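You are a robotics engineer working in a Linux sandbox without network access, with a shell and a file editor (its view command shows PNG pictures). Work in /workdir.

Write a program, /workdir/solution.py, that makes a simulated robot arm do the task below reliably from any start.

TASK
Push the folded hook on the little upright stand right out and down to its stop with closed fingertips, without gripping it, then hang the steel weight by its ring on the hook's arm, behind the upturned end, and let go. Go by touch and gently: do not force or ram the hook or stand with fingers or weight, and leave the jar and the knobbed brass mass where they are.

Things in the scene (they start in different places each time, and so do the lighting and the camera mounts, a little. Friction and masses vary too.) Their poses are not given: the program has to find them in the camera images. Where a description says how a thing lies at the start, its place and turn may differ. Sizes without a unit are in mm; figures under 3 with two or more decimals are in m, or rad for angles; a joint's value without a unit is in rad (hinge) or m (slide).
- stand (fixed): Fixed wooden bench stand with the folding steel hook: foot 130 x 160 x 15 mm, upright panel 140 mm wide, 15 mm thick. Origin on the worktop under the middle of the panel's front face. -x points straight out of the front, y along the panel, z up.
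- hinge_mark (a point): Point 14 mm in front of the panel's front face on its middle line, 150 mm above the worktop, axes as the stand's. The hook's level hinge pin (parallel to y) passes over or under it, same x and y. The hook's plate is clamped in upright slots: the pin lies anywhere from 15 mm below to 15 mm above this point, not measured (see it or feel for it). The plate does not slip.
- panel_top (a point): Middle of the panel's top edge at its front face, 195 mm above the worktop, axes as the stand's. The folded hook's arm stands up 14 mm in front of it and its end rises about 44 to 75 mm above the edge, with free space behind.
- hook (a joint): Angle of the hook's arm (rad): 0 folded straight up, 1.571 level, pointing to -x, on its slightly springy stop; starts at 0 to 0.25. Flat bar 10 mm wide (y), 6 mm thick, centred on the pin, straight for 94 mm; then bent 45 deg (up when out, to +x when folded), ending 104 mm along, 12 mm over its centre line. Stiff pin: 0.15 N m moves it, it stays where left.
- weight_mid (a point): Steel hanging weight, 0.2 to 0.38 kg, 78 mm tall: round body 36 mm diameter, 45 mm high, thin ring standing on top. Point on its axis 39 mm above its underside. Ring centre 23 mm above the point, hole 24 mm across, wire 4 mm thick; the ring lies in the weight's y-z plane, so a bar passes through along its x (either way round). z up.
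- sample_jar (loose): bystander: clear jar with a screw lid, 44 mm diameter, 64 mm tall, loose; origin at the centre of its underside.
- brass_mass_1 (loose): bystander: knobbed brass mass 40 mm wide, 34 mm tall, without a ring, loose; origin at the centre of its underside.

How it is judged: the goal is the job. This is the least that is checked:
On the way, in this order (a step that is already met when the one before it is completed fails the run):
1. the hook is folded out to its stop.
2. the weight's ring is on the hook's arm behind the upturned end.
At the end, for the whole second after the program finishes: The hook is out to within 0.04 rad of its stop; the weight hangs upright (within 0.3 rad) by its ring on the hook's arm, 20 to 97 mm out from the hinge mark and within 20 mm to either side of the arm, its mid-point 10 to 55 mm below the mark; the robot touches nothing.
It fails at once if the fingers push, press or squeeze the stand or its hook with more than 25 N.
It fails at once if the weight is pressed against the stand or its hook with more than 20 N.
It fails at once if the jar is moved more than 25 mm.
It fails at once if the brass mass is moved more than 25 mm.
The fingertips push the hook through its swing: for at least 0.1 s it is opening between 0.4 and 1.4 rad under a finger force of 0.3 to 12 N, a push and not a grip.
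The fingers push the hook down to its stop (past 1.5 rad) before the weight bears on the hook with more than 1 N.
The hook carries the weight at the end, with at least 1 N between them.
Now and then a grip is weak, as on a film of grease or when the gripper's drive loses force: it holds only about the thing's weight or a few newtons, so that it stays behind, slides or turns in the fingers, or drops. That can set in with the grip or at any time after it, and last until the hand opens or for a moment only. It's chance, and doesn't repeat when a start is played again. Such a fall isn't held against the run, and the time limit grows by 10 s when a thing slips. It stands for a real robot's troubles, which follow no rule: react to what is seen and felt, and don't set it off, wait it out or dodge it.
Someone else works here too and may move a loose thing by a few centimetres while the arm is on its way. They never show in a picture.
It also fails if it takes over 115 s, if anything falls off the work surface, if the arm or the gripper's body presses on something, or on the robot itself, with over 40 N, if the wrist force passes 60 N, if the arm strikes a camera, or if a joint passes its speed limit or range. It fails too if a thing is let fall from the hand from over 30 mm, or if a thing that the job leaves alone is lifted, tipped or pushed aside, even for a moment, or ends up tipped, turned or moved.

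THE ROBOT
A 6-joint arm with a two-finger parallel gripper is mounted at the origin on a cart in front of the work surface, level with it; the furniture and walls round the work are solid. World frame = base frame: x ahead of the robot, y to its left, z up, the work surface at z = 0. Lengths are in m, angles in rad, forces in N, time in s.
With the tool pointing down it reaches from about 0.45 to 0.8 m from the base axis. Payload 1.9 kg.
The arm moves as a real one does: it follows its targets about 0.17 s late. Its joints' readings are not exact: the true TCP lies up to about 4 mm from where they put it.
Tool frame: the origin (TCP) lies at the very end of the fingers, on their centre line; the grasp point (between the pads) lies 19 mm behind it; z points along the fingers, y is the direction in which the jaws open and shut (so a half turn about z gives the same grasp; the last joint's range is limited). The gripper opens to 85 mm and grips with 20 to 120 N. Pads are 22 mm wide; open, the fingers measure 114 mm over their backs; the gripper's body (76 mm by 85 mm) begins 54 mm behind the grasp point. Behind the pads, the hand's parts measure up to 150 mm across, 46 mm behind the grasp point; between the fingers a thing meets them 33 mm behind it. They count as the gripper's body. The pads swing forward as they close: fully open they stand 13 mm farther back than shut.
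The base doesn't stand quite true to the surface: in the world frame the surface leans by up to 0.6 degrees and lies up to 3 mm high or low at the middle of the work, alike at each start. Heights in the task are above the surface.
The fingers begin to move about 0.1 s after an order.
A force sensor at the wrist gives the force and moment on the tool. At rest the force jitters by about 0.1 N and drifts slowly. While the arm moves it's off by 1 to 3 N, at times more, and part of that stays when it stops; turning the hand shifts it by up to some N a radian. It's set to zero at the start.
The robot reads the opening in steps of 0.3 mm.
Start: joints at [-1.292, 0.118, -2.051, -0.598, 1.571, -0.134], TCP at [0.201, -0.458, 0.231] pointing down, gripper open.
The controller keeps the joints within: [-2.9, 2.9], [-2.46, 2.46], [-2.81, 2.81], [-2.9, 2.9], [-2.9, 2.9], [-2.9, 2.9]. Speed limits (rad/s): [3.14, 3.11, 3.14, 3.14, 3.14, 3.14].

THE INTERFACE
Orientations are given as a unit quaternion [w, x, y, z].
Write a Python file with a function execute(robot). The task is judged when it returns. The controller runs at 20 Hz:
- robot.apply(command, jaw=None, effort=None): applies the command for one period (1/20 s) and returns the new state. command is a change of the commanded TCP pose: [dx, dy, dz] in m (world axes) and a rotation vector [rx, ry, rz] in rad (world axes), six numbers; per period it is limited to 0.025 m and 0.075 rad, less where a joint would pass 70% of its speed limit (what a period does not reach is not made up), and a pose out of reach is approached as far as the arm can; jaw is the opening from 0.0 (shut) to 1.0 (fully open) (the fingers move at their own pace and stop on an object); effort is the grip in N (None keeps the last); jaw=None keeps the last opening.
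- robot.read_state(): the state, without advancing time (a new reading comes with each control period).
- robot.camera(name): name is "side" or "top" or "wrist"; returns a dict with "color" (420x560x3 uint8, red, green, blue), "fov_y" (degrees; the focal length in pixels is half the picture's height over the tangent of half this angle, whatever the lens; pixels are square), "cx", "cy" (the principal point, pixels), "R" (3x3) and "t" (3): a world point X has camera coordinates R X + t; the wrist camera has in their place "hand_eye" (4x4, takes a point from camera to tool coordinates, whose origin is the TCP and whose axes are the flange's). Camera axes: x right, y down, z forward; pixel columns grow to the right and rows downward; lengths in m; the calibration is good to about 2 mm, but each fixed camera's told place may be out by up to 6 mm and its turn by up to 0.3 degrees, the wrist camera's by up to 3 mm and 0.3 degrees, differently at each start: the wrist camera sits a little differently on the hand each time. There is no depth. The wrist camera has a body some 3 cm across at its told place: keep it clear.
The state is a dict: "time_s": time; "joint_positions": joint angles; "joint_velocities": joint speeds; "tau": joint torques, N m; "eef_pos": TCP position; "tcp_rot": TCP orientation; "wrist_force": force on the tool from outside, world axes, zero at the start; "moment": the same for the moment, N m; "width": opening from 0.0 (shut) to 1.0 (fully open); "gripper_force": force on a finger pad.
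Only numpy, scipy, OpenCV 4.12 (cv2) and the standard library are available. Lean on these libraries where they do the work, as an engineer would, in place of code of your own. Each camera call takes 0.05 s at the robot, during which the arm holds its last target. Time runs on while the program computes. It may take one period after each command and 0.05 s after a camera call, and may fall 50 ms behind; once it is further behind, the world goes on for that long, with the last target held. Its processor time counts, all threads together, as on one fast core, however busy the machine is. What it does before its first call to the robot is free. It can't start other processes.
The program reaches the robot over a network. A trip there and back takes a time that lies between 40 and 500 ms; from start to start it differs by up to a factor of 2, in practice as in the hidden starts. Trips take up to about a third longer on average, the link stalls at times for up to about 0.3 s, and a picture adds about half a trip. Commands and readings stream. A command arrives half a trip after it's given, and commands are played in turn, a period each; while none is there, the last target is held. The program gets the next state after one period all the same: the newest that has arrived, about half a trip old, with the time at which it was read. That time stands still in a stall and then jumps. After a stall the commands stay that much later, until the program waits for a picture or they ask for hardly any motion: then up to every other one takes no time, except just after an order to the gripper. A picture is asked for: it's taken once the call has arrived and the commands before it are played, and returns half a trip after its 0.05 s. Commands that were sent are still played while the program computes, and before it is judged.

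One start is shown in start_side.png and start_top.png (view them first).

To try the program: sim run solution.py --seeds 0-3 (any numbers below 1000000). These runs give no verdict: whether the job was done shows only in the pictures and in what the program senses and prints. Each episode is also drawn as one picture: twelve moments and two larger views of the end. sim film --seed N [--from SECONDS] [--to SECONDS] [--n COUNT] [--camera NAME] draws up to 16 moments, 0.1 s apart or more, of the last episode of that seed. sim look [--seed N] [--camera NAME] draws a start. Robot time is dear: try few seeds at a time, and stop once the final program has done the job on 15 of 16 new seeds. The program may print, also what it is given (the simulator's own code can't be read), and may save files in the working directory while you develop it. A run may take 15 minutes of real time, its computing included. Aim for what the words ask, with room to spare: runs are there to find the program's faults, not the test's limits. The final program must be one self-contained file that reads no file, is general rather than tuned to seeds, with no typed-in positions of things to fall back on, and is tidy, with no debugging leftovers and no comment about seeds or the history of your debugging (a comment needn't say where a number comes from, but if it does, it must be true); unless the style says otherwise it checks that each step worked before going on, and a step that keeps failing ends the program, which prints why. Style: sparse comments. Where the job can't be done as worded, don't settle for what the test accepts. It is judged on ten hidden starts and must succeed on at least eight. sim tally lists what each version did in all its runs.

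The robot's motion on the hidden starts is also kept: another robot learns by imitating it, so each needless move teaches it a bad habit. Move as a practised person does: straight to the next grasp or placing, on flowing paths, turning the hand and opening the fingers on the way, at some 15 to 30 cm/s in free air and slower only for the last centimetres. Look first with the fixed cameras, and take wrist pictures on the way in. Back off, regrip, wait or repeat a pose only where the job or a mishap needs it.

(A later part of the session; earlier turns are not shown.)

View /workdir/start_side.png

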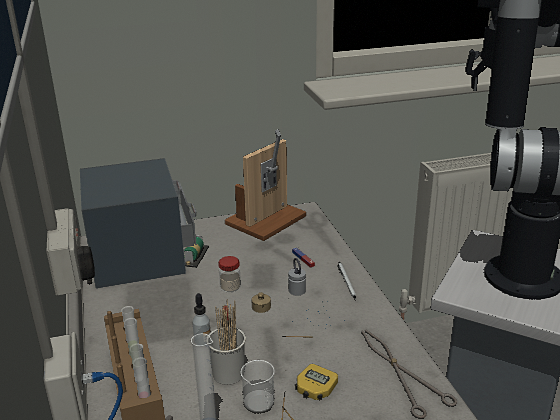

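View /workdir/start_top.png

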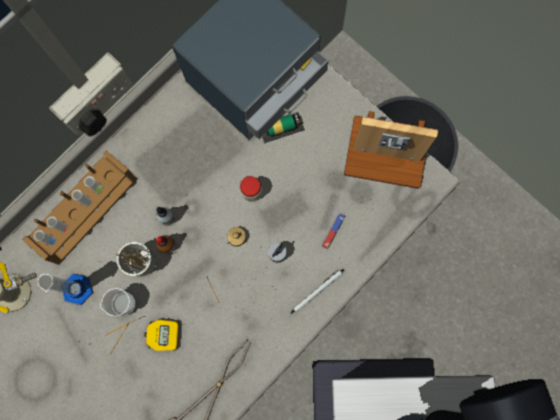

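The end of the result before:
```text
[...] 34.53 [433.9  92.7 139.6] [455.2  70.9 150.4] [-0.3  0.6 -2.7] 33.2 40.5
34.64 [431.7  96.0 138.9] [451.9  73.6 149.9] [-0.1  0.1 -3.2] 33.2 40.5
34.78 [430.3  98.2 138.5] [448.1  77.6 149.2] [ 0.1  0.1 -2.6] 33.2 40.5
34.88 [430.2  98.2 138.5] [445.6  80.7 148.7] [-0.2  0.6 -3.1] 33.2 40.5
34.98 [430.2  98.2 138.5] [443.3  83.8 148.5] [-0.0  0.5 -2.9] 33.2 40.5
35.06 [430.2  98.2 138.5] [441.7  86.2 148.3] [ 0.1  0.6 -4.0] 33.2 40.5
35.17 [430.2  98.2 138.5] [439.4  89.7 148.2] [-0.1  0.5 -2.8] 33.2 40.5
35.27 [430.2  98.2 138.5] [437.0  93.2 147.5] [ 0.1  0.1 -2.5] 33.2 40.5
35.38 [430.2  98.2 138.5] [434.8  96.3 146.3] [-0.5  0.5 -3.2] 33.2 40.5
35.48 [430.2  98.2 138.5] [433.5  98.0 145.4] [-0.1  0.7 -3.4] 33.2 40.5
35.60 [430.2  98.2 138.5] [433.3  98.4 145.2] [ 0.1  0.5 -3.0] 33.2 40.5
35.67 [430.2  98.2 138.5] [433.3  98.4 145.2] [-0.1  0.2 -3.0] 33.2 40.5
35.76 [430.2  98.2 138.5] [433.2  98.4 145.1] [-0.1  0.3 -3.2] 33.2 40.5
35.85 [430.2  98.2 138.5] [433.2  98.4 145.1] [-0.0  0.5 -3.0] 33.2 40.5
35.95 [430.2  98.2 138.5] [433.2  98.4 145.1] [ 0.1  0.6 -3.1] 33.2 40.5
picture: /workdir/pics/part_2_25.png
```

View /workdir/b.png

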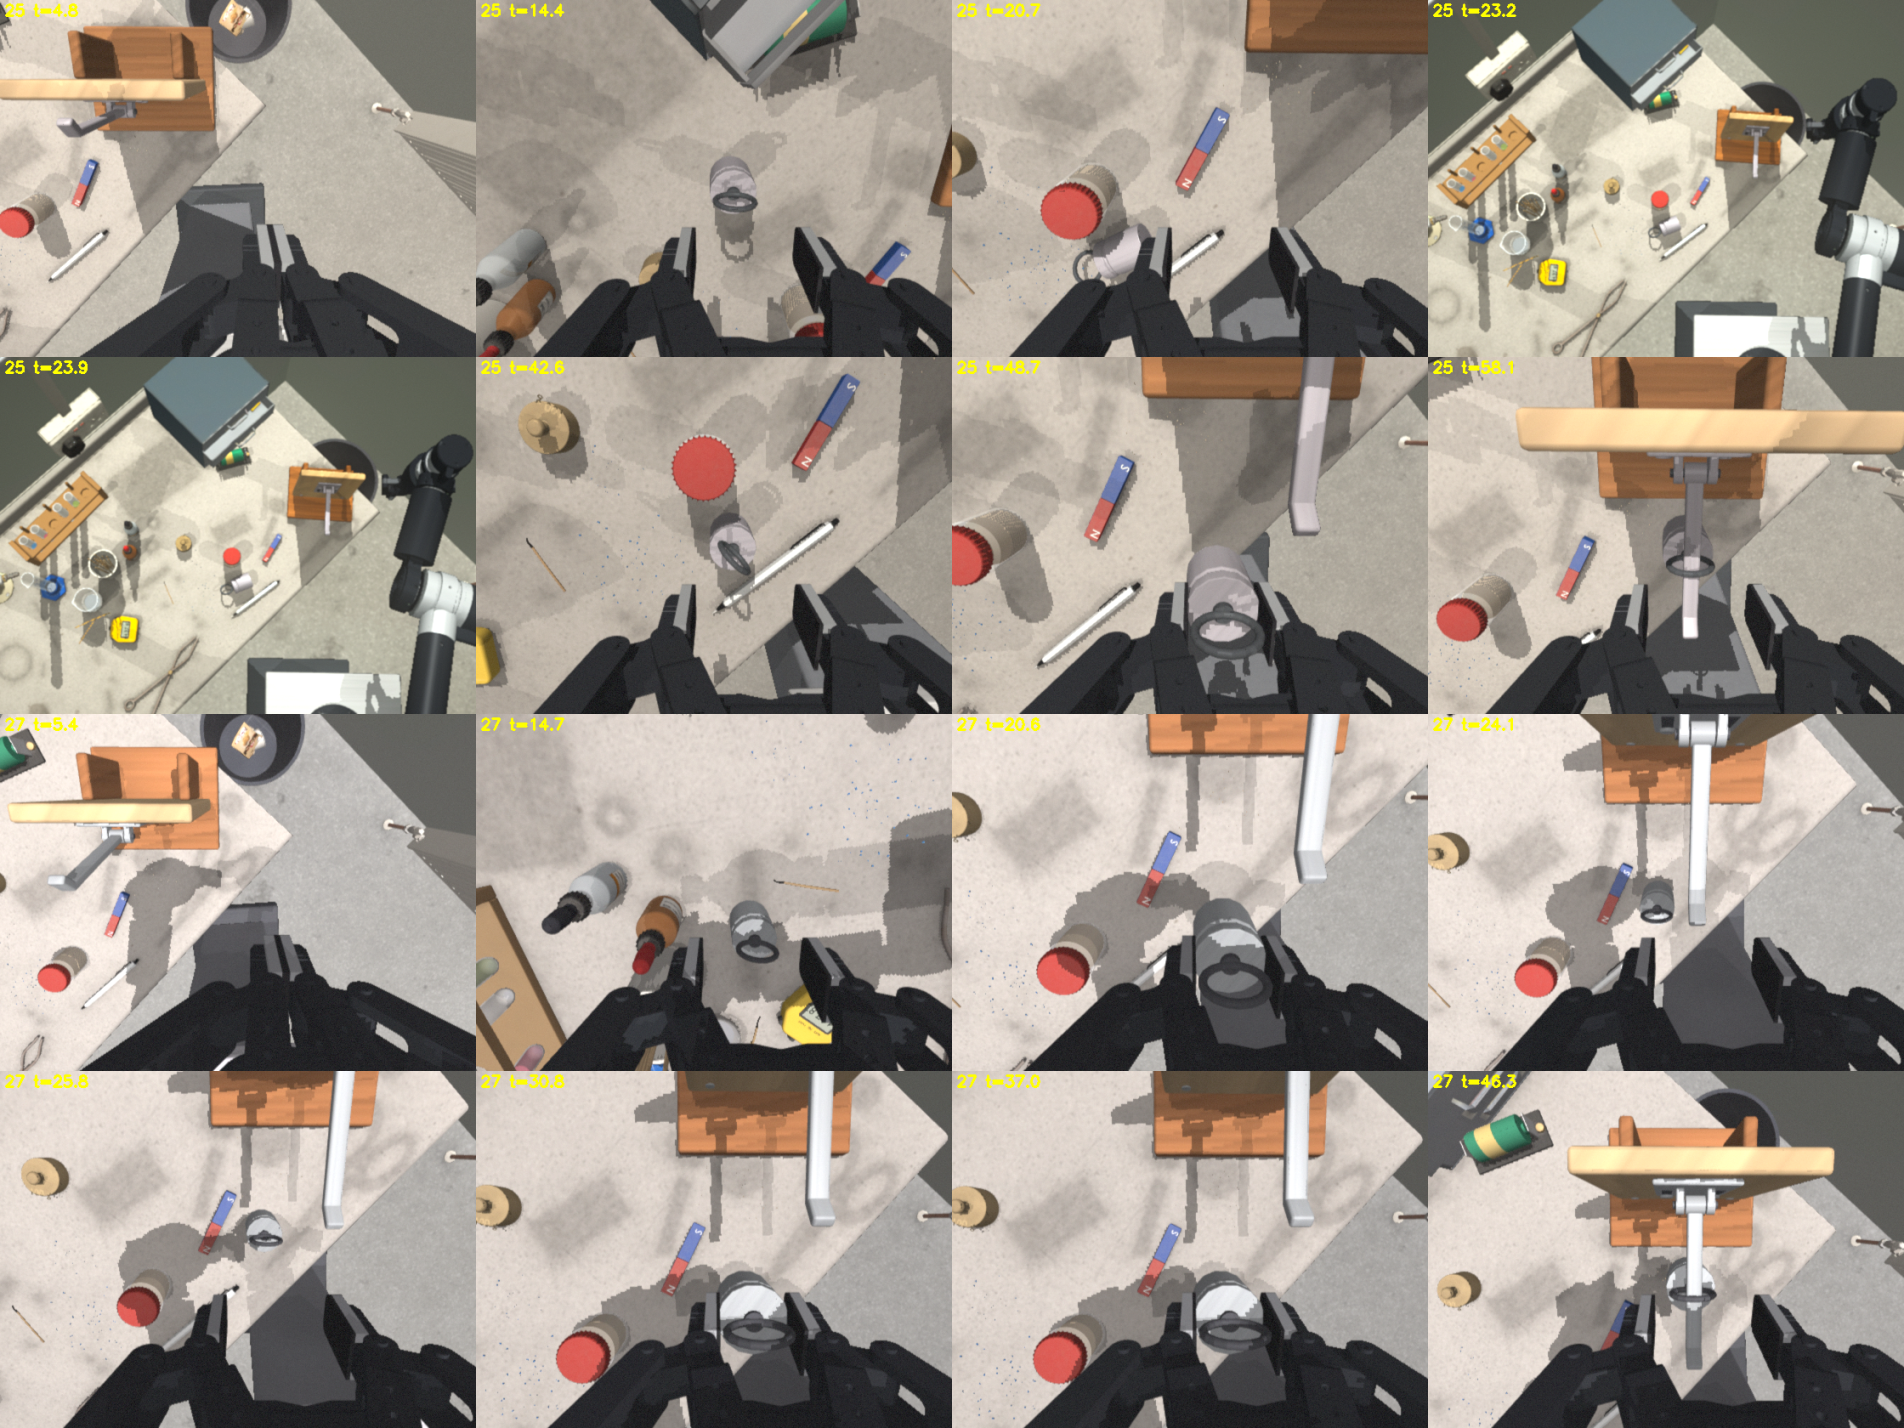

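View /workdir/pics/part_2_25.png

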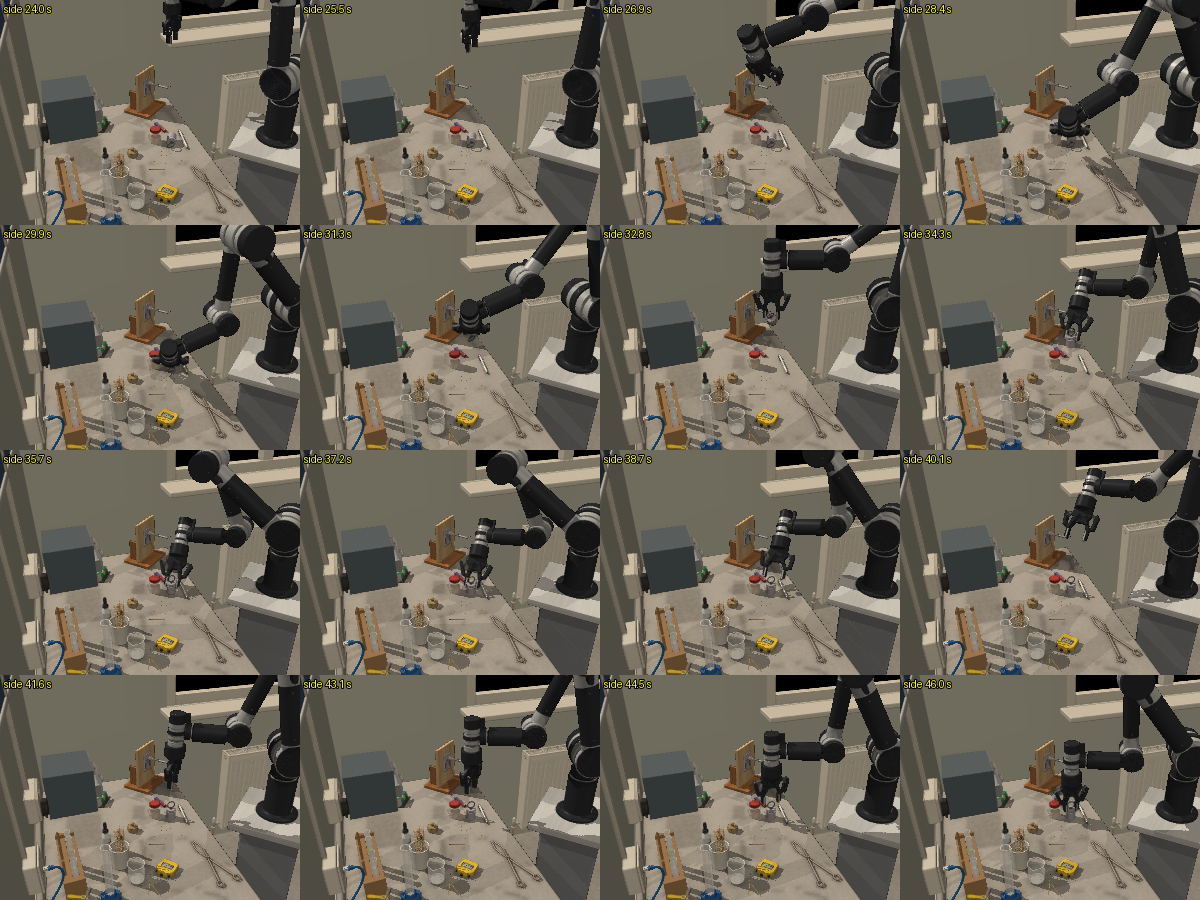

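```bash
cd /workdir; python3 - <<'E'
import re
s=open('solution.py').read()
def rep(a,b):
    global s
    assert s.count(a)==1,(a,s.count(a)); s=s.replace(a,b)
def between(a,b,new):
    global s
    i=s.index(a); j=s.index(b,i); s=s[:i]+new+s[j:]
between('def hand_rot','def half_turns_off','''def hand_rot(attitude):
    """Fingers down, the camera's side towards yaw and raised by tilt; attitude is (yaw, tilt) or rows of them."""
    return Rotation.from_euler("ZY", np.multiply(attitude, [1, -1])).as_matrix() * [1, -1, -1]


def joints(tcp, rot):
    """The arm's joint angles for rows of tool poses, and the place (out, up) of its fourth joint."""
    wrist = tcp - TOOL * rot[..., 2]
    base = np.arctan2(wrist[:, 1], wrist[:, 0]) - np.arcsin(SIDESTEP / np.hypot(*wrist[:, :2].T).clip(SIDESTEP))
    ahead = np.c_[np.cos(base), np.sin(base), 0 * base]
    left = np.cross(Z, ahead)
    link = unit(np.cross(rot[..., 2], left))
    fourth = wrist - WRIST_LINK * link
    out, up = (fourth * ahead).sum(1), fourth[:, 2] - SHOULDER_Z
    bend = np.arccos(((out ** 2 + up ** 2 - UPPER_ARM ** 2 - FOREARM ** 2) / (2 * UPPER_ARM * FOREARM)).clip(-1, 1))
    shoulder = np.arctan2(out, up) - np.arctan2(FOREARM * np.sin(bend), UPPER_ARM + FOREARM * np.cos(bend))
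    pitch = np.arctan2((link * ahead).sum(1), link[:, 2]) - shoulder - bend
    roll = np.arccos((rot[..., 2] * left).sum(1))
    spin = np.arctan2(-(link * rot[..., 1]).sum(1), (link * rot[..., 0]).sum(1))
    return np.c_[base, shoulder, -bend, pitch, roll, spin], fourth


def reachable(tcps, attitudes):
    """Whether the arm takes all these poses with room in its joints and its wrist well off the bench."""
    q, fourth = joints(np.array(tcps), hand_rot(attitudes))
    return np.all((q[:, 2] > -2.72) & (q[:, 2] < -0.5) & (np.abs(q[:, 4] - np.pi / 2) < 1.12) & (np.abs(q[:, 5]) < 2.8)
                  & (fourth[:, 2] > 0.13) & (np.hypot(*fourth[:, :2].T) > 0.15))


''')
rep("and the place (out, up) of its fourth joint","and the place of its fourth joint")
between('def timetable','    speed[[0, -1]] = 0','''def timetable(path, attitudes, limits):
    """Rows of position and attitude, one for each period, that run along a path from rest to rest."""
    gaps = np.linalg.norm(np.diff(path, axis=0), axis=1) + 1e-9
    bend = np.linalg.norm(np.diff(unit(np.diff(path, axis=0)), axis=0), axis=1) / gaps[1:]
    joint_steps = np.abs(np.diff(np.unwrap(joints(path, hand_rot(attitudes))[0], axis=0), axis=0)).max(1)
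    least_times = np.maximum(joint_steps / JOINT_RATE, np.linalg.norm(np.diff(attitudes, axis=0), axis=1) / TURN_RATE)
    speed = np.minimum(limits, np.sqrt(ACCELERATION / (np.r_[0, bend, 0] + 1e-6)))
    speed = np.minimum(speed, np.r_[gaps / (least_times + 1e-9), 0]).clip(0.001)
''')
rep('''    return along, np.interp(np.arange(PERIOD, times[-1] + PERIOD, PERIOD), times, along)
''','''    ticks = np.arange(PERIOD, times[-1] + PERIOD, PERIOD)
    return np.transpose([np.interp(ticks, times, column) for column in np.c_[path, attitudes].T])
''')
between('        start = self.attitude\n','            if watch and','''        along = np.r_[0, np.cumsum(np.linalg.norm(np.diff(path, axis=0), axis=1))]
        u = np.interp(along / along[-1], turning, (0, 1))
        change = np.zeros(2) if attitude is None else attitude - self.attitude
        for row in timetable(path, self.attitude + np.outer(u * u * (3 - 2 * u), change), speed):
            if jaw is not None and np.linalg.norm(row[:3] - path[0]) >= jaw_from:
                self.jaw = jaw
            self.attitude = row[3:]
            self.step(row[:3] - self.target)
''')
s=re.sub(r'hand_rot\(\*([\w.]+)\)',r'hand_rot(\1)',s).replace("hand_rot(yaw, tilt)","hand_rot([yaw, tilt])")
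between('    def look(self)','        hand_eye = np.asarray(shot["hand_eye"])\n        return View(shot, rot','''    def settled(self):
        return (np.linalg.norm(self.state["eef_pos"] - self.target) < 3 * MM
                and np.abs(self.state["joint_velocities"]).max() < 0.15)

    def look(self):
        self.wait(self.settled, 1.5)
        shot = self.robot.camera("wrist")
        self.state = self.robot.read_state()
        position, rot = self.pose()
        # The controller drops what a period does not reach, so the target is checked against the arm.
        if np.linalg.norm(position - self.target) > 3 * MM:
            self.target = position
        if Rotation.from_matrix(rot @ self.target_rot.T).magnitude() > 0.02:
            self.target_rot = rot
''')
rep("ACCELERATION, TURN_RATE = 0.6, 1.3","ACCELERATION, TURN_RATE, JOINT_RATE = 0.6, 1.3, 1.6")
rep("# Balls that cover","SHOULDER_Z, UPPER_ARM, FOREARM, WRIST_LINK, TOOL, SIDESTEP = 0.264, 0.357, 0.290, 0.214, 0.224, 0.067\n\n# Balls that cover")
rep("        bearing = np.arctan2(ring[1], ring[0]) - 0.14\n","        bearing = self.bearing(ring)\n")
rep("        bearing = np.arctan2(hold[1], hold[0]) - 0.14\n","        bearing = self.bearing(hold)\n")
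s=s.replace("self.bearing(","neutral_yaw(")
rep("def half_turns_off",'''def neutral_yaw(point):
    """The hand's yaw over a point when its last joint is at zero."""
    return np.arctan2(point[1], point[0]) - np.arcsin(SIDESTEP / np.hypot(point[0], point[1]))


def half_turns_off''')
rep("reachable(tcp, rot):\n                fixed","reachable([tcp], [[yaw, tilt]]):\n                fixed")
between("            poses = [(start, pick)","                lack = sum",'''            aloft = np.linspace(start, end, 7) * [1, 1, 0] + OVER_ALL * Z
            if reachable([start, *aloft, end], [pick, *np.linspace(pick, put, 7), put]):
''')
between("    def stand_up","    def grasp(self",'''    def stand_up(self, middle, heading):
        """Gives the place where the weight should be standing afterwards."""
        print("The weight has toppled; standing it up.")
        arm = self.arm
        start, pick, end, put = self.plan_righting(middle, heading)
        ready = start - 0.086 * hand_rot(pick)[:, 2]
        arm.follow(curve(arm.target, np.r_[ready[:2], arm.target[2]], ready), CARRY, pick, (0.1, 0.85), jaw=WIDE)
        spot = start
        if self.close_on(start, pick) and arm.follow(curve(arm.target, np.r_[start[:2], OVER_ALL]), CARRY,
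                                                     watch=arm.empty):
            arm.follow(curve(arm.target, np.r_[end[:2], OVER_ALL - 0.02]), CARRY, put)
            self.set_down(curve(arm.target, end + 0.005 * Z), 0.016)
            spot = end - 0.007 * hand_rot(put)[:, 2]
        self.step_back()
        return np.r_[spot[:2], RING_Z, arm.attitude[0], 0, 0]

    def set_down(self, path, depth):
        arm = self.arm
        speed = np.minimum(CARRY, 0.008 + 3 * np.linalg.norm(path - path[-1], axis=1))
        if arm.follow(path, speed, watch=lambda: arm.empty() or arm.force[2] > 6):
            if arm.feel_down(-2 * Z, depth, 1.5, arm.force[2] + 6) is None and not arm.empty():
                raise Failure("the bench is not felt under the weight")

    def step_back(self):
        arm = self.arm
        arm.let_go(WIDE)
        back = arm.target - 0.08 * hand_rot(arm.attitude)[:, 2]
        arm.follow(curve(arm.target, back, np.r_[back[:2], OVER_ALL]), CARRY, [arm.attitude[0], 0], (0.45, 1))

    def put_back(self):
        print("The weight sits badly in the hand; putting it back for a new grasp.")
        arm, place = self.arm, self.first_place
        yaw = self.plan_grasp(place)[1][0]
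        x, y, _ = self.local(place[:3])
        if arm.follow(curve(arm.target, self.at(min(x, -0.175), 0.4 * y, 0.16), np.r_[place[:2], 0.16]), CARRY,
                      [yaw, 0], watch=lambda: not self.holding()):
            self.set_down(curve(arm.target, np.r_[place[:2], 0.075]), 0.055)
            self.guess = np.r_[place[:3], yaw - self.skew, 0, 0]
        self.step_back()

''')
rep("READY = 50 * MM\n","READY, WIDE = 50 * MM, 62 * MM\n")
rep('''            if ring is None:
                continue
            path''','''            if ring is None or max(abs(half_turns_off(ring[3] - self.stand[3])), *np.abs(ring[4:])) > 0.45:
                break
            path''')
rep('''        raise Failure("the ring does not go on to the hook")
''','''        self.put_back()
        return False
''')
rep('''        for _ in range(3):
            view = arm.look()''','''        for _ in range(2):
            view = arm.look()''')
rep('''"The weight is neither in the hand nor on the hook; looking for it again."''','''"The weight is not on the hook yet; looking for it again."''')
rep('''            if ring is None:
                self.guess = self.search_bench()
''','''            if ring is None:
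                self.guess = self.search_bench()
''')
rep('''        self.skew = half_turns_off(attitude[0] - ring[3])
''','''        self.skew = half_turns_off(attitude[0] - ring[3])
        if self.local(ring[:3])[1] > 0.1:
            self.first_place = ring
''')
s=s.replace("first_place","free_place")
between("    def go_beside_stand","        shifts = grid(span(0.016",'''    def go_beside_stand(self, jaw):
        arm, goal = self.arm, self.at(-0.06, -0.125, 0.285)
        if self.local(arm.target)[1] < -0.25:
            via = [(arm.target + goal) / 2 * [1.1, 1.1, 1]]
        else:
            via = [np.r_[arm.target[:2], 0.3], goal + 0.015 * Z]
        arm.follow(curve(arm.target, *via, goal), FAST, [self.stand[3], 0], jaw=jaw)

    def survey_stand(self, widest):
        """Fix the stand's pose and the pin's height from close by; widest is the hook's greatest likely angle."""
        self.go_beside_stand(0.0)
        close = self.arm.look()
        if self.arm.opening > 3 * MM:
            raise Failure("the fingers do not close")
''')
between("def note(","def execute","")
s=re.sub(r'\n *note\(.*','',s)
open('solution.py','w').write(s)
E
cat solution.py; awk 'length>120' solution.py
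```

```text
"""Fold out the stand's hook with closed fingertips, then hang the steel weight on it."""
import itertools

import cv2
import numpy as np
from scipy.interpolate import BSpline
from scipy.optimize import least_squares
from scipy.spatial.transform import Rotation

cv2.setNumThreads(1)

MM = 1e-3
X, Y, Z = np.eye(3)

PIN_X, PIN_Z, PIN_PLAY = -14 * MM, 150 * MM, 15 * MM
BAR_HALF = 3 * MM
RING_Z, RING_R, WIRE_R = 62 * MM, 13.8 * MM, 2 * MM
BODY_R, BODY_H = 18 * MM, 45 * MM
PAD_HALF, FULL_OPENING = 11 * MM, 85 * MM
SEAT = 10.7 * MM             # from the top of the bar down to the centre of the hanging ring

PUSH_RADIUS = 74 * MM
HANG = 62 * MM
STAND_OFF = 150 * MM
RING_OVER_TCP = 31 * MM
READY, WIDE = 50 * MM, 62 * MM
PINCH = 22 * MM              # the jaws shut no further, so that if emptied they cannot close on the hook
FEEL_FROM = 2 * MM
GRIP = 40.0
LOW, TALL, OVER_ALL = 0.066, 0.18, 0.22   # heights allowed for small things, bulky things and the stand

PERIOD = 0.05
FAST, CARRY, SWING, THREAD, CREEP = 0.28, 0.22, 0.09, 0.04, 0.002
ACCELERATION, TURN_RATE, JOINT_RATE = 0.6, 1.3, 1.6


class Failure(Exception):
    """A step did not work."""


def unit(v):
    return v / (np.linalg.norm(v, axis=-1, keepdims=True) + 1e-12)


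def turn(axis, angle):
    return cv2.Rodrigues(np.asarray(axis, float) * angle)[0]


def posed(p):
    """Position and rotation for the parameters x, y, z, yaw and two tilts."""
    return p[:3], turn(Z, p[3]) @ turn([p[4], p[5], 0], 1.0)


# ---------------------------------------------------------------- pictures

class View:
    """A picture with its camera's place (eye) and turn (camera to world)."""

    def __init__(self, shot, rot=None, eye=None):
        self.rgb = shot["color"]
        self.focal = self.rgb.shape[0] / 2 / np.tan(np.radians(shot["fov_y"]) / 2)
        self.centre = np.array([shot["cx"], shot["cy"]])
        self.rot = np.asarray(shot["R"]).T if rot is None else rot
        self.eye = -self.rot @ shot["t"] if eye is None else eye
        log = cv2.LUT(self.rgb, np.log(np.arange(256, dtype=np.float32) + 14))
        mix = np.float32([[1 / 3, 1 / 3, 1 / 3], [1.6, -1.6, 0], [0, 1.2, -1.2]])
        self.tones = cv2.GaussianBlur(cv2.transform(log, mix), (0, 0), 0.7)
        self.grey = self.tones[..., 0].copy()

    def project(self, points):
        q = (points - self.eye) @ self.rot
        return q[..., :2] / q[..., 2:] * self.focal + self.centre

    def at_height(self, pixels, z):
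        flat = (pixels - self.centre) / self.focal
        rays = np.concatenate([flat, np.ones_like(flat[..., :1])], -1) @ self.rot.T
        return self.eye + rays * (z - self.eye[2]) / rays[..., 2:]

    def normals(self, points, across):
        pixels = self.project(points)
        return pixels, unit(self.project(points + MM * across) - pixels)

    def streaks(self, size):
        """How much darker each pixel is than its surroundings, for things under size pixels wide."""
        return cv2.morphologyEx(self.grey, cv2.MORPH_BLACKHAT, np.ones((size, size), np.uint8))

    def edge_strength(self, pixels, normals, dark_inside):
        if dark_inside:
            step = sample(self.grey, pixels + normals) - sample(self.grey, pixels - normals)
            return np.nan_to_num(step).clip(0)
        step = sample(self.tones, pixels + normals) - sample(self.tones, pixels - normals)
        return np.nan_to_num(np.linalg.norm(step, axis=-1))


def sample(image, pixels):
    grid = pixels.reshape(-1, pixels.shape[-2], 2).astype(np.float32)
    values = cv2.remap(image, grid, None, cv2.INTER_LINEAR, borderValue=(np.nan,) * 3)
    return values.reshape(pixels.shape[:-1] + image.shape[2:])


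def fit_edges(view, model, start, spread, reaches, dark_inside=False, prior=None):
    """Pull a model's outline on to the picture's edges.

    model(p) gives points, directions across their edges, and a function telling which are seen.
    Returns the parameters and the share of the outline that lies on an edge.
    """
    p, spread = np.array(start, float), np.asarray(spread)
    prior = p.copy() if prior is None else prior
    for reach in reaches:
        points, across, seen = model(p)
        pixels, normals = view.normals(points, across)
        keep = seen() & (pixels > 3).all(1) & (pixels < np.array(view.grey.shape[::-1]) - 4).all(1)
        if keep.sum() < 8:
            return p, 0.0
        pixels, normals = pixels[keep], normals[keep]
        slopes = np.stack([((view.project(model(p + d)[0][keep]) - pixels) * normals).sum(1) * 100
                           for d in np.diag(spread) / 100], 1)
        steps = np.arange(-reach, reach + 0.1, 0.25)
        strength = view.edge_strength(pixels[:, None] + steps[:, None] * normals[:, None],
                                      normals[:, None], dark_inside)
        peaks = np.zeros_like(strength)
        inner = strength[:, 1:-1]
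        peaks[:, 1:-1] = inner * (inner >= strength[:, :-2]) * (inner >= strength[:, 2:])
        best = (np.sqrt(peaks) * np.exp(-(steps / reach) ** 2)).argmax(1)
        trust = np.clip((peaks[np.arange(len(best)), best] - 0.03) / 0.1, 0, 1)
        offsets, scale, drift = steps[best], max(0.5, reach / 5), (p - prior) / spread

        def misfit(d):
            r = (slopes @ d - offsets) / scale
            return np.r_[0.7 * trust * np.sign(r) * np.sqrt(np.log1p(r * r)), d + drift]

        d = least_squares(misfit, np.zeros(len(p)), method="lm", xtol=1e-3, ftol=1e-4).x
        p = p + d * spread
    return p, float(np.mean((np.abs(slopes @ d - offsets) < 1.2) * trust))


def best_match(view, outlines, dark_inside=False):
    """How strongly each of several outlines (points, across) lies on edges."""
    pixels, normals = view.normals(*outlines)
    return np.tanh(view.edge_strength(pixels, normals, dark_inside) / 0.25).mean(-1)


# ---------------------------------------------------------------- the stand

class Box:
    """A cuboid between two corners given in mm, with points along its edges."""

    def __init__(self, low, high, spacing, rot=np.eye(3), origin=(0, 0, 0), rounding=0.4):
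        self.half = (np.array(high) - low) / 2 * MM
        self.centre = (origin + rot @ (np.array(high) + low) / 2) * MM
        self.rot = rot
        points, along = [], []
        for axis, signs in itertools.product(range(3), itertools.product((-1, 1), repeat=2)):
            count = max(2, int(2 * self.half[axis] / (spacing * MM)))
            for t in (np.arange(count) + 0.5) / count * 2 - 1:
                points.append(np.insert(np.array(signs, float), axis, t) * (self.half - rounding * MM))
                along.append(np.eye(3)[axis])
        self.points = np.array(points) @ rot.T + self.centre
        self.along = np.array(along) @ rot.T
        self.core = self.half - (rounding + 0.05) * MM

    def hides(self, points, eye):
        a, b = (points - self.centre) @ self.rot, (eye - points) @ self.rot + 1e-12
        low, high = (-self.core - a) / b, (self.core - a) / b
        return np.minimum(low, high).max(1).clip(0) < np.maximum(low, high).min(1)

    def distance(self, points):
        return np.linalg.norm((np.abs((points - self.centre) @ self.rot) - self.half).clip(0), axis=-1)

    def corners(self):
        return np.array(list(itertools.product((-1, 1), repeat=3))) * self.half @ self.rot.T + self.centre


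WOOD = [Box((0, -70, 15), (15, 70, 195), 6, rounding=1.0), Box((-53, -80, 0), (77, 80, 15), 7, rounding=1.0)]
BRACES = [Box((15, y - 6, 15), (60, y + 6, 100), 50) for y in (-52, 52)]
HOOK = [Box((-3, -5, 10), (3, 5, 94), 6),
        Box((-3, -5, 0), (3, 5, 14), 2.5, turn(Y, np.pi / 4), (0, 0, 94))]


def unhidden(boxes, points, eye):
    return ~np.any([box.hides(points, eye) for box in boxes], 0)


def wood_model(view):
    points = np.vstack([box.points for box in WOOD])
    along = np.vstack([box.along for box in WOOD])

    def model(p):
        origin, rot = posed(p)
        eye = (view.eye - origin) @ rot
        return (points @ rot.T + origin, unit(np.cross(along, points - eye)) @ rot.T,
                lambda: unhidden(WOOD + BRACES, points, eye))
    return model


def hook_model(view, stand):
    """The hook's outline for the parameters pin height and angle."""
    points = np.vstack([box.points for box in HOOK])
    along = np.vstack([box.along for box in HOOK])
    origin, rot = posed(stand)
    eye = (view.eye - origin) @ rot

    def model(p):
        swing, pin = turn(Y, -p[1]), np.array([PIN_X, 0, p[0]])
        placed = points @ swing.T + pin
        return (placed @ rot.T + origin, unit(np.cross(along @ swing.T, placed - eye)) @ rot.T,
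                lambda: unhidden(HOOK, points, (eye - pin) @ swing) & unhidden(WOOD, placed, eye))
    return model


def find_stand(view):
    """Match the stand's silhouette to the wood-coloured patches of the top picture."""
    rgb = view.rgb.astype(np.float32)
    coarse = rgb[::8, ::8].reshape(-1, 3) + 1
    r, g, b = cv2.split(rgb / np.median(coarse / coarse.mean(1, keepdims=True), 0))
    wood = ((r - b > 0.3 * (r + 12)) & (g > 1.1 * b) & (r > 0.9 * g)).astype(np.uint8)
    wood = cv2.morphologyEx(wood, cv2.MORPH_CLOSE, np.ones((5, 5), np.uint8))
    best = (0.0, None)
    for contour in cv2.findContours(wood, cv2.RETR_EXTERNAL, cv2.CHAIN_APPROX_SIMPLE)[0]:
        if cv2.contourArea(contour) < 2000:
            continue
        patch = cv2.convexHull(contour).astype(np.float32)
        middle = view.at_height(centroid(contour), 0.05)
        for yaw in np.arctan2(middle[1], middle[0]) + np.arange(-1.0, 1.0, 0.04):
            corners = np.vstack([box.corners() for box in WOOD]) @ turn(Z, yaw).T
            origin = middle * [1, 1, 0]
            outline = cv2.convexHull(view.project(corners + origin).astype(np.float32))
            origin = origin + middle - view.at_height(centroid(outline), 0.05)
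            outline = cv2.convexHull(view.project(corners + origin).astype(np.float32))
            shared = cv2.intersectConvexConvex(patch, outline)[0]
            overlap = shared / (cv2.contourArea(patch) + cv2.contourArea(outline) - shared)
            if overlap > best[0]:
                best = (overlap, np.r_[origin, yaw, 0, 0])
    if best[0] < 0.7:
        raise Failure("the stand is not to be seen")
    return fit_edges(view, wood_model(view), best[1], [0.02, 0.02, 0.002, 0.2, 0.003, 0.003], (5, 3, 2))[0]


def centroid(contour):
    m = cv2.moments(contour)
    return np.array([m["m10"], m["m01"]]) / m["m00"]


def refine_stand(view, stand, shifts):
    """Fit the stand in another picture, trying the given shifts first."""
    model = wood_model(view)
    points, across, seen = model(stand)
    keep = seen()
    scores = best_match(view, (points[keep][::2] + shifts[:, None], across[keep][::2]))
    start = stand + np.r_[shifts[scores.argmax()], 0, 0, 0]
    return fit_edges(view, model, start, [0.01, 0.01, 0.005, 0.05, 0.006, 0.006], (5, 3, 2, 2), prior=stand)


def grid(*axes):
    return np.stack(np.meshgrid(*axes, indexing="ij"), -1).reshape(-1, len(axes))


def span(half, step):
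    return np.arange(-half, half + step / 2, step)


def hook_scores(view, stand, pins, angles):
    model, scores = hook_model(view, stand), []
    rise = (pins - PIN_Z)[:, None, None] * posed(stand)[1][:, 2]
    for angle in angles:
        points, across, seen = model([PIN_Z, angle])
        keep = seen()
        scores.append(best_match(view, (points[keep] + rise, across[keep])))
    return np.array(scores)


# ---------------------------------------------------------------- the weight

RING_ARC = np.linspace(-2.45, 2.45, 25)
RING_SPOKES = np.outer(np.sin(RING_ARC), Y) + np.outer(np.cos(RING_ARC), Z)
YAWS = np.arange(16) * np.pi / 16
RIM = np.array([turn(Z, a)[:, 0] for a in np.arange(16) * np.pi / 8])


def ring_model(view):
    """Both edges of the ring's wire, less the part over the neck."""
    def model(p):
        centre, rot = posed(p)
        wire = centre + RING_R * RING_SPOKES @ rot.T
        across = unit(np.cross(np.cross(X, RING_SPOKES) @ rot.T, wire - view.eye))
        across = np.vstack([across, -across])
        return np.vstack([wire, wire]) + WIRE_R * across, across, lambda: np.ones(len(across), bool)
    return model


def ring_scores(view, allowed):
    """Centres of standing rings whose top is on a dark streak, with each one's best yaw and its score."""
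    wire = 2 * WIRE_R * view.focal / (view.eye[2] - RING_Z)
    size, stride = 2 * int(1.7 * wire) + 3, max(1, round(wire / 3.5))
    rows, cols = np.nonzero(view.streaks(size)[::stride, ::stride] > 0.12)
    centres = view.at_height(np.c_[cols, rows] * float(stride), RING_Z + RING_R) - RING_R * Z
    centres = centres[allowed(centres)][:20000]
    if not len(centres):
        return centres, np.zeros(0), np.zeros(0)
    middles, scores = view.project(centres)[:, None], []
    basis = ((view.project(centres[:, None] + RING_R * np.eye(3)) - middles) @ [1, 1j]).astype(np.complex64)
    middles = (middles @ [1, 1j]).astype(np.complex64)
    for yaw in YAWS:
        spokes = (RING_SPOKES[::2] @ turn(Z, yaw).T).astype(np.float32)
        on = basis @ spokes.T
        normal = 1j * (basis @ np.cross(turn(Z, yaw)[:, 0], spokes).T.astype(np.float32))
        normal *= np.float32(0.7 * wire + 1) * np.sign((normal * on.conj()).real) / (np.abs(normal) + 1e-6)
        inner, line, outer = (sample(view.grey, (middles + on + k * normal)[..., None].view(np.float32))
                              for k in (-1, 0, 1))
        contrast = 0.7 * np.tanh((outer - line) / 0.3) + 0.3 * np.tanh((inner - line) / 0.3)
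        scores.append(np.nan_to_num(contrast.mean(1) - 0.3 * contrast.std(1) - 0.5 * line.std(1), nan=-1))
    return centres, YAWS[np.argmax(scores, 0)], np.max(scores, 0)


def distinct_best(centres, yaws, scores, count, apart):
    found, scores = [], scores.copy()
    while len(found) < count and np.isfinite(scores).any():
        i = scores.argmax()
        found.append((scores[i], np.r_[centres[i], yaws[i], 0, 0]))
        scores[np.linalg.norm(centres - centres[i], axis=1) < apart] = -np.inf
    return found


def in_reach(points):
    radius = np.hypot(points[:, 0], points[:, 1])
    return (radius > 0.33) & (radius < 0.82)


def weights_from_above(view, allowed=in_reach):
    """Places of the weight in the top picture, likeliest first: a dark bar over a plain grey disc."""
    bench = np.median(view.tones[::8, ::8, 1:].reshape(-1, 2), 0)

    def tones(centres, offsets):
        return sample(view.tones, view.project(centres[:, None] + (BODY_H - RING_Z) * Z + offsets))

    def clutter(centres):
        around = tones(centres, np.vstack([0.028 * RIM[::2], 0.038 * RIM[1::2]]))
        return np.linalg.norm(around[..., 1:] - bench, axis=-1).mean(1) + 0.4 * around[..., 0].std(1)

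    centres, yaws, scores = ring_scores(view, lambda c: allowed(c) & (clutter(c) < 0.5))
    if not len(centres):
        return []
    inner, outer = tones(centres, 0.014 * RIM), tones(centres, 0.021 * RIM)
    rim = np.tanh((inner - outer)[..., 0].clip(0) / 0.3 + np.linalg.norm((inner - outer)[..., 1:], axis=-1) / 0.3)
< truncated lines 345-705 >
...id(span(0.016, 0.002), span(0.016, 0.002), [0])
        rough = self.at(0, 0, 0.1)
        self.stand, quality = refine_stand(close, self.stand, shifts)
        if quality < 0.45:
            raise Failure("the stand does not show clearly in the wrist picture")
        error = (self.at(0, 0, 0.1) - rough) * [1, 1, 0]
        self.top.eye = self.top.eye + error
        self.guess = self.free_place = self.guess + np.r_[error, 0, 0, 0]
        side = self.side or View(self.robot.camera("side"))
        shifts = grid(span(0.02, 0.002), span(0.02, 0.002), [0]) @ side.rot.T
        self.pin = find_hook([(close, self.stand), (side, refine_stand(side, self.stand, shifts)[0])], widest)
        self.side = None

    def fold_out(self, widest):
        """Come in behind the hook, sweep its arc with the fingertips' edge and feel for the stop."""
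        self.survey_stand(widest)
        arm, level = self.arm, self.pin + PUSH_RADIUS
        arc = np.array([self.at(*(turn(Y, -a) @ [BAR_HALF, 0, PUSH_RADIUS] + [PIN_X + PAD_HALF, 0, self.pin]))
                        for a in np.linspace(0, np.pi / 2 - FEEL_FROM / PUSH_RADIUS, 200)])
        approach = curve(arm.target, self.at(0.04, -0.07, level + 0.035), self.at(0.04, 0, level),
                         self.at(0.018, 0, level), arc[0])[:-1]
        speed = np.r_[np.minimum(FAST, SWING + 3 * np.linalg.norm(approach - arc[0], axis=1) - 0.02),
                      np.minimum(SWING, 1.5 * CREEP + 4 * (arc[:, 2] - arc[-1, 2]))]
        rest = arm.force
        if arm.follow(np.vstack([approach, arc]), speed, [self.stand[3], 0], (0, 0.4), watch=arm.pushed(9)):
            # Stroking outwards keeps friction from stiffening the contact.
            touch = arm.feel_down(-Z - posed(self.stand)[1][:, 0], 0.011, 1.5, rest[2] + 6)
        else:
            touch = arm.state["eef_pos"][2]
        expected = self.at(PIN_X - PUSH_RADIUS, 0, self.pin + BAR_HALF)[2]
        if touch is None or abs(touch - expected) > 0.008:
            print("The hook's stop was not felt where it was seen.")
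            return False
        self.pin += touch - expected
        return True

    def crowding(self, tcp, rot):
        """The clearance that the hand lacks on its way in along the fingers, from fixed and from loose things."""
        balls = tcp + HAND[:, :3] @ rot.T - np.arange(0, 0.13, 0.02)[:, None, None] * rot[:, 2]
        hook = Box((-121, -6, self.pin / MM - 4), (0, 6, self.pin / MM + 13), 99)
        gaps = [box.distance(self.local(balls)) for box in (*WOOD, hook)]
        bulky, small = (np.nan_to_num(sample(room, self.top.project(balls * [1, 1, 0] + z * Z)))
                        * self.top.eye[2] / self.top.focal for room, z in zip(self.room, (0.0, 0.05)))
        fixed = np.min([*gaps, np.hypot(bulky, (balls[..., 2] - TALL).clip(0))], 0)
        loose = np.hypot(small, (balls[..., 2] - LOW).clip(0))
        return max(0.0, 0.01 - (fixed - HAND[:, 3]).min()), max(0.0, 0.003 - (loose - HAND[:, 3]).min())

    def plan_grasp(self, ring):
        """TCP and attitude that turn the hand least while keeping it clear, and the clearance it lacks."""
        near = self.stand[3] + half_turns_off(ring[3] - self.stand[3])
        bearing = neutral_yaw(ring)
        plans = []
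        for tilt, half_turn, skew in itertools.product((0, 0.26), (0, np.pi, -np.pi), (0, 0.15, -0.15, 0.3, -0.3)):
            yaw = near + half_turn + skew
            rot = hand_rot([yaw, tilt])
            tcp = ring[:3] + (BODY_H - RING_Z - 0.007) * Z + (RING_OVER_TCP + BODY_H - RING_Z - 0.007) * rot[:, 2]
            cost = 0.4 * abs(yaw - self.arm.attitude[0]) + 0.15 * abs(yaw - self.stand[3]) + 3 * abs(skew) + 8 * tilt
            if abs(yaw - bearing) < 2.75 and all(cost < plan[0] for plan in plans) and reachable([tcp], [[yaw, tilt]]):
                fixed, loose = self.crowding(tcp, rot)
                plans.append((cost + 500 * fixed + 150 * loose, tcp, [yaw, tilt], fixed))
        if not plans:
            raise Failure("the weight is out of reach")
        return min(plans, key=lambda plan: plan[0])[1:]

    def sight_weight(self):
        """Move over the weight, turned to grasp it, and look where it is now. Gives its ring, or None."""
        arm = self.arm
        for _ in range(2):
            yaw = self.plan_grasp(self.guess)[1][0]
            x, y, z = self.local(self.guess[:3] + 0.055 * Z)
            goal = self.at(x, max(y, 0.035), self.pin + 0.03) if x > -0.19 and abs(y) < 0.085 else self.at(x, y, z)
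            controls = [arm.target, goal]
            if np.linalg.norm((goal - arm.target)[:2]) > 0.07 or arm.target[2] < goal[2] - 0.03:
                up = np.r_[arm.target[:2], max(self.pin + 0.048, 0.19, arm.target[2])]
                controls[1:1] = [up, np.r_[goal[:2] + 0.25 * (up - goal)[:2], max(0.19, up[2] - 0.02)]]
            arm.follow(curve(*controls), FAST, [yaw, 0], jaw=READY, jaw_from=0.025)
            view = arm.look()
            ring = standing_ring(view, lambda c: (np.linalg.norm((c - self.guess[:3])[:, :2], axis=1) < 0.08)
                                 & arm.clear_of_fingers(view, c + RING_R * Z))
            if ring is None:
                return None
            self.guess = ring
            if face_on(view, ring) and abs(self.plan_grasp(ring)[1][0] - yaw) < 0.8:
                return ring
        return None

    def search_bench(self):
        """With the arm aside, find the weight from above, standing it up if it has toppled."""
        print("The weight is not where it was expected; looking from above.")
        self.go_beside_stand(READY)

        def allowed(points):
            return (np.linalg.norm(points - self.guess[:3], axis=1) < 0.35) & (self.local(points)[:, 1] > -0.08)

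        seen = None
        for _ in range(8):
            view = View(self.robot.camera("top"), self.top.rot, self.top.eye)
            earlier, seen = seen, lying_weight(view, self.top, allowed)
            if seen is None or (earlier is not None and np.linalg.norm(seen[0] - earlier[0]) < 0.003):
                break
        self.room = room_maps(view, self.stand)
        if seen is not None:
            return self.stand_up(*seen)
        places = weights_from_above(view, allowed)
        if not places:
            raise Failure("the weight is not to be seen on the bench")
        return places[0]

    def plan_righting(self, middle, heading):
        """A leaning grasp of the toppled weight and a leaning release that has it (nearly) upright."""
        hold = middle + 0.005 * turn(Z, heading)[:, 0]
        bearing = neutral_yaw(hold)
        yaw = bearing + np.clip((heading - bearing + np.pi) % (2 * np.pi) - np.pi, -2.72, 2.72)
        plans = []
        for lean, spot, new_yaw in itertools.product((0.78, 0.6, 0.42, 0.3), (hold, self.free_place),
                                                     bearing + span(2.6, 0.26)):
            pick, put = np.array([yaw, -lean]), np.array([new_yaw, min(np.pi / 2 - lean, 1.1)])
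            short = np.pi / 2 - lean - put[1]
            height = (BODY_H / 2 + 0.005) * np.cos(short) + BODY_R * np.sin(short)
            start = hold + 0.007 * hand_rot(pick)[:, 2]
            end = np.r_[spot[:2], height] + 0.007 * hand_rot(put)[:, 2]
            aloft = np.linspace(start, end, 7) * [1, 1, 0] + OVER_ALL * Z
            if reachable([start, *aloft, end], [pick, *np.linspace(pick, put, 7), put]):
                lack = sum(self.crowding(start, hand_rot(pick)) + self.crowding(end, hand_rot(put)))
                cost = 500 * lack + 0.3 * abs(new_yaw - yaw) + 2 * put[1] + 5 * short + 3 * np.linalg.norm(end - start)
                plans.append((cost, lack, start, pick, end, put))
        if not plans or min(plan[1] for plan in plans) > 0.015:
            raise Failure("there is no room to stand the toppled weight up")
        return min(plans, key=lambda plan: plan[0])[2:]

    def stand_up(self, middle, heading):
        """Gives the place where the weight should be standing afterwards."""
        print("The weight has toppled; standing it up.")
        arm = self.arm
        start, pick, end, put = self.plan_righting(middle, heading)
        ready = start - 0.086 * hand_rot(pick)[:, 2]
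        arm.follow(curve(arm.target, np.r_[ready[:2], arm.target[2]], ready), CARRY, pick, (0.1, 0.85), jaw=WIDE)
        spot = start
        if self.close_on(start, pick) and arm.follow(curve(arm.target, np.r_[start[:2], OVER_ALL]), CARRY,
                                                     watch=arm.empty):
            arm.follow(curve(arm.target, np.r_[end[:2], OVER_ALL - 0.02]), CARRY, put)
            self.set_down(curve(arm.target, end + 0.005 * Z), 0.016)
            spot = end - 0.007 * hand_rot(put)[:, 2]
        self.step_back()
        return np.r_[spot[:2], RING_Z, arm.attitude[0], 0, 0]

    def set_down(self, path, depth):
        arm = self.arm
        speed = np.minimum(CARRY, 0.008 + 3 * np.linalg.norm(path - path[-1], axis=1))
        if arm.follow(path, speed, watch=lambda: arm.empty() or arm.force[2] > 6):
            if arm.feel_down(-2 * Z, depth, 1.5, arm.force[2] + 6) is None and not arm.empty():
                raise Failure("the bench is not felt under the weight")

    def step_back(self):
        arm = self.arm
        arm.let_go(WIDE)
        back = arm.target - 0.08 * hand_rot(arm.attitude)[:, 2]
        arm.follow(curve(arm.target, back, np.r_[back[:2], OVER_ALL]), CARRY, [arm.attitude[0], 0], (0.45, 1))

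    def put_back(self):
        print("The weight sits badly in the hand; putting it back for a new grasp.")
        arm, place = self.arm, self.free_place
        yaw = self.plan_grasp(place)[1][0]
        x, y, _ = self.local(place[:3])
        if arm.follow(curve(arm.target, self.at(min(x, -0.175), 0.4 * y, 0.16), np.r_[place[:2], 0.16]), CARRY,
                      [yaw, 0], watch=lambda: not self.holding()):
            self.set_down(curve(arm.target, np.r_[place[:2], 0.075]), 0.055)
            self.guess = np.r_[place[:3], yaw - self.skew, 0, 0]
        self.step_back()

    def grasp(self, ring):
        tcp, attitude, lack = self.plan_grasp(ring)
        if lack > 0.012:
            raise Failure("there is no room for the hand where the weight stands")
        self.skew = half_turns_off(attitude[0] - ring[3])
        if self.local(ring[:3])[1] > 0.1:
            self.free_place = ring
        return self.close_on(tcp, attitude)

    def close_on(self, tcp, attitude):
        arm, back = self.arm, -hand_rot(attitude)[:, 2]
        path = curve(arm.target, tcp + max(0.06, (arm.target - tcp) @ back - 0.012) * back, tcp + 0.045 * back, tcp)
        speed = np.minimum(0.15, 0.03 + 2.5 * (path[:, 2] - tcp[2]))
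        bumped = arm.pushed(8)
        if arm.follow(path, speed, attitude, (0, 0.4), watch=bumped):
            arm.wait(lambda: arm.state["eef_pos"][2] < tcp[2] + 0.008 or bumped(), 1.0)
        if bumped():
            return False
        arm.jaw = PINCH
        arm.wait(lambda: arm.state["gripper_force"] > GRIP / 3 or arm.empty(), 1.5)
        return not arm.empty()

    def holding(self):
        """Whether the weight is still in the hand; notes where it would land."""
        if self.arm.opening > 2 * RING_R + 3 * MM:
            position, rot = self.arm.pose()
            self.guess = np.r_[position[:2], RING_Z, np.arctan2(rot[1, 0], rot[0, 0]) - self.skew, 0, 0]
        return not self.arm.empty()

    def carry(self):
        """Bring the weight to the front of the hook, a little to the side that it comes from."""
        arm = self.arm
        x, y, _ = self.local(arm.target)
        goal = self.at(PIN_X - STAND_OFF, np.clip(y, -0.028, 0.028), self.pin + 0.009 - RING_OVER_TCP)
        if abs(y) > 0.1:
            via = [np.r_[arm.target[:2], 0.145], self.at(min(x, -0.175), np.sign(y) * max(0.4 * abs(y), 0.09), 0.145)]
        else:
            via = [arm.target + 0.03 * Z, self.at(min(x, -0.17), y, 0.1)]
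        return arm.follow(curve(arm.target, *via, goal), CARRY, [self.stand[3] + self.skew, arm.attitude[1]],
                          (0.15, 1), watch=lambda: not self.holding())

    def hang(self):
        arm = self.arm
        for _ in range(2):
            view = arm.look()
            if not self.holding():
                return False
            self.stand = realign_hook(view, self.stand, self.pin)
            expected = np.r_[arm.pose()[0] + RING_OVER_TCP * Z, self.stand[3], 0, 0]
            ring = ring_near(view, expected, grid(span(0.016, 0.001), [0], np.arange(-0.04, 0.007, 0.002)))
            if ring is None or max(abs(half_turns_off(ring[3] - self.stand[3])), *np.abs(ring[4:])) > 0.45:
                break
            path = self.threading_path(ring)
            if self.thread(path) or not self.holding():
                return self.release()
            print("The ring did not go on; backing off.")
            reached = np.linalg.norm(path - arm.target, axis=1).argmin()
            arm.follow(np.vstack([arm.target, path[max(reached - 1, 1)::-1]]), THREAD)
        self.put_back()
        return False

    def threading_path(self, ring):
        """The TCP's way that takes the ring over the upturned end to just above its seat."""
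        arm = self.arm
        position = arm.pose()[0]
        offset = ring[:3] - np.r_[arm.target[:2], position[2]]
        way = [(0.132, 0.0095), (0.118, 0.0095), (0.104, 0.008), (0.092, 0.0), (0.076, -0.002), (HANG, BAR_HALF - SEAT + FEEL_FROM)]
        return curve(arm.target, *[self.at(PIN_X - along, 0, self.pin + over) - offset for along, over in way])

    def thread(self, path):
        arm = self.arm
        speed = THREAD + 3 * (PIN_X - 0.115 - self.local(path)[:, 0]).clip(0)
        speed = np.minimum(speed, 0.01 + 5 * np.linalg.norm(path - path[-1], axis=1))
        rest, blocked = arm.force, arm.pushed(5)
        if not arm.follow(path, speed, watch=lambda: blocked() or not self.holding()):
            return False
        touch = arm.feel_down(-Z, 0.01, 1.0, rest[2] + 3.5)
        return touch is not None and self.holding()

    def release(self):
        """Open the hand, lift it off the hook and see whether the weight hangs there."""
        arm = self.arm
        arm.let_go(READY)
        x, y, _ = self.local(arm.target)
        arm.follow(curve(arm.target, self.at(x, y, self.pin + 0.03)), 0.15)
        if x < PIN_X - 0.11:
            return False
        seat = np.r_[self.at(PIN_X - HANG, 0, self.pin + BAR_HALF - SEAT), self.stand[3], 0, 0]
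        ring = ring_near(arm.look(), seat, grid(span(0.033, 0.001), span(0.003, 0.001), [0]))
        return ring is not None


def execute(robot):
    try:
        Job(robot).run()
        print("The weight hangs on the hook.")
    except Failure as why:
        print("Stopped:", why)
        way = [(0.132, 0.0095), (0.118, 0.0095), (0.104, 0.008), (0.092, 0.0), (0.076, -0.002), (HANG, BAR_HALF - SEAT + FEEL_FROM)]
```

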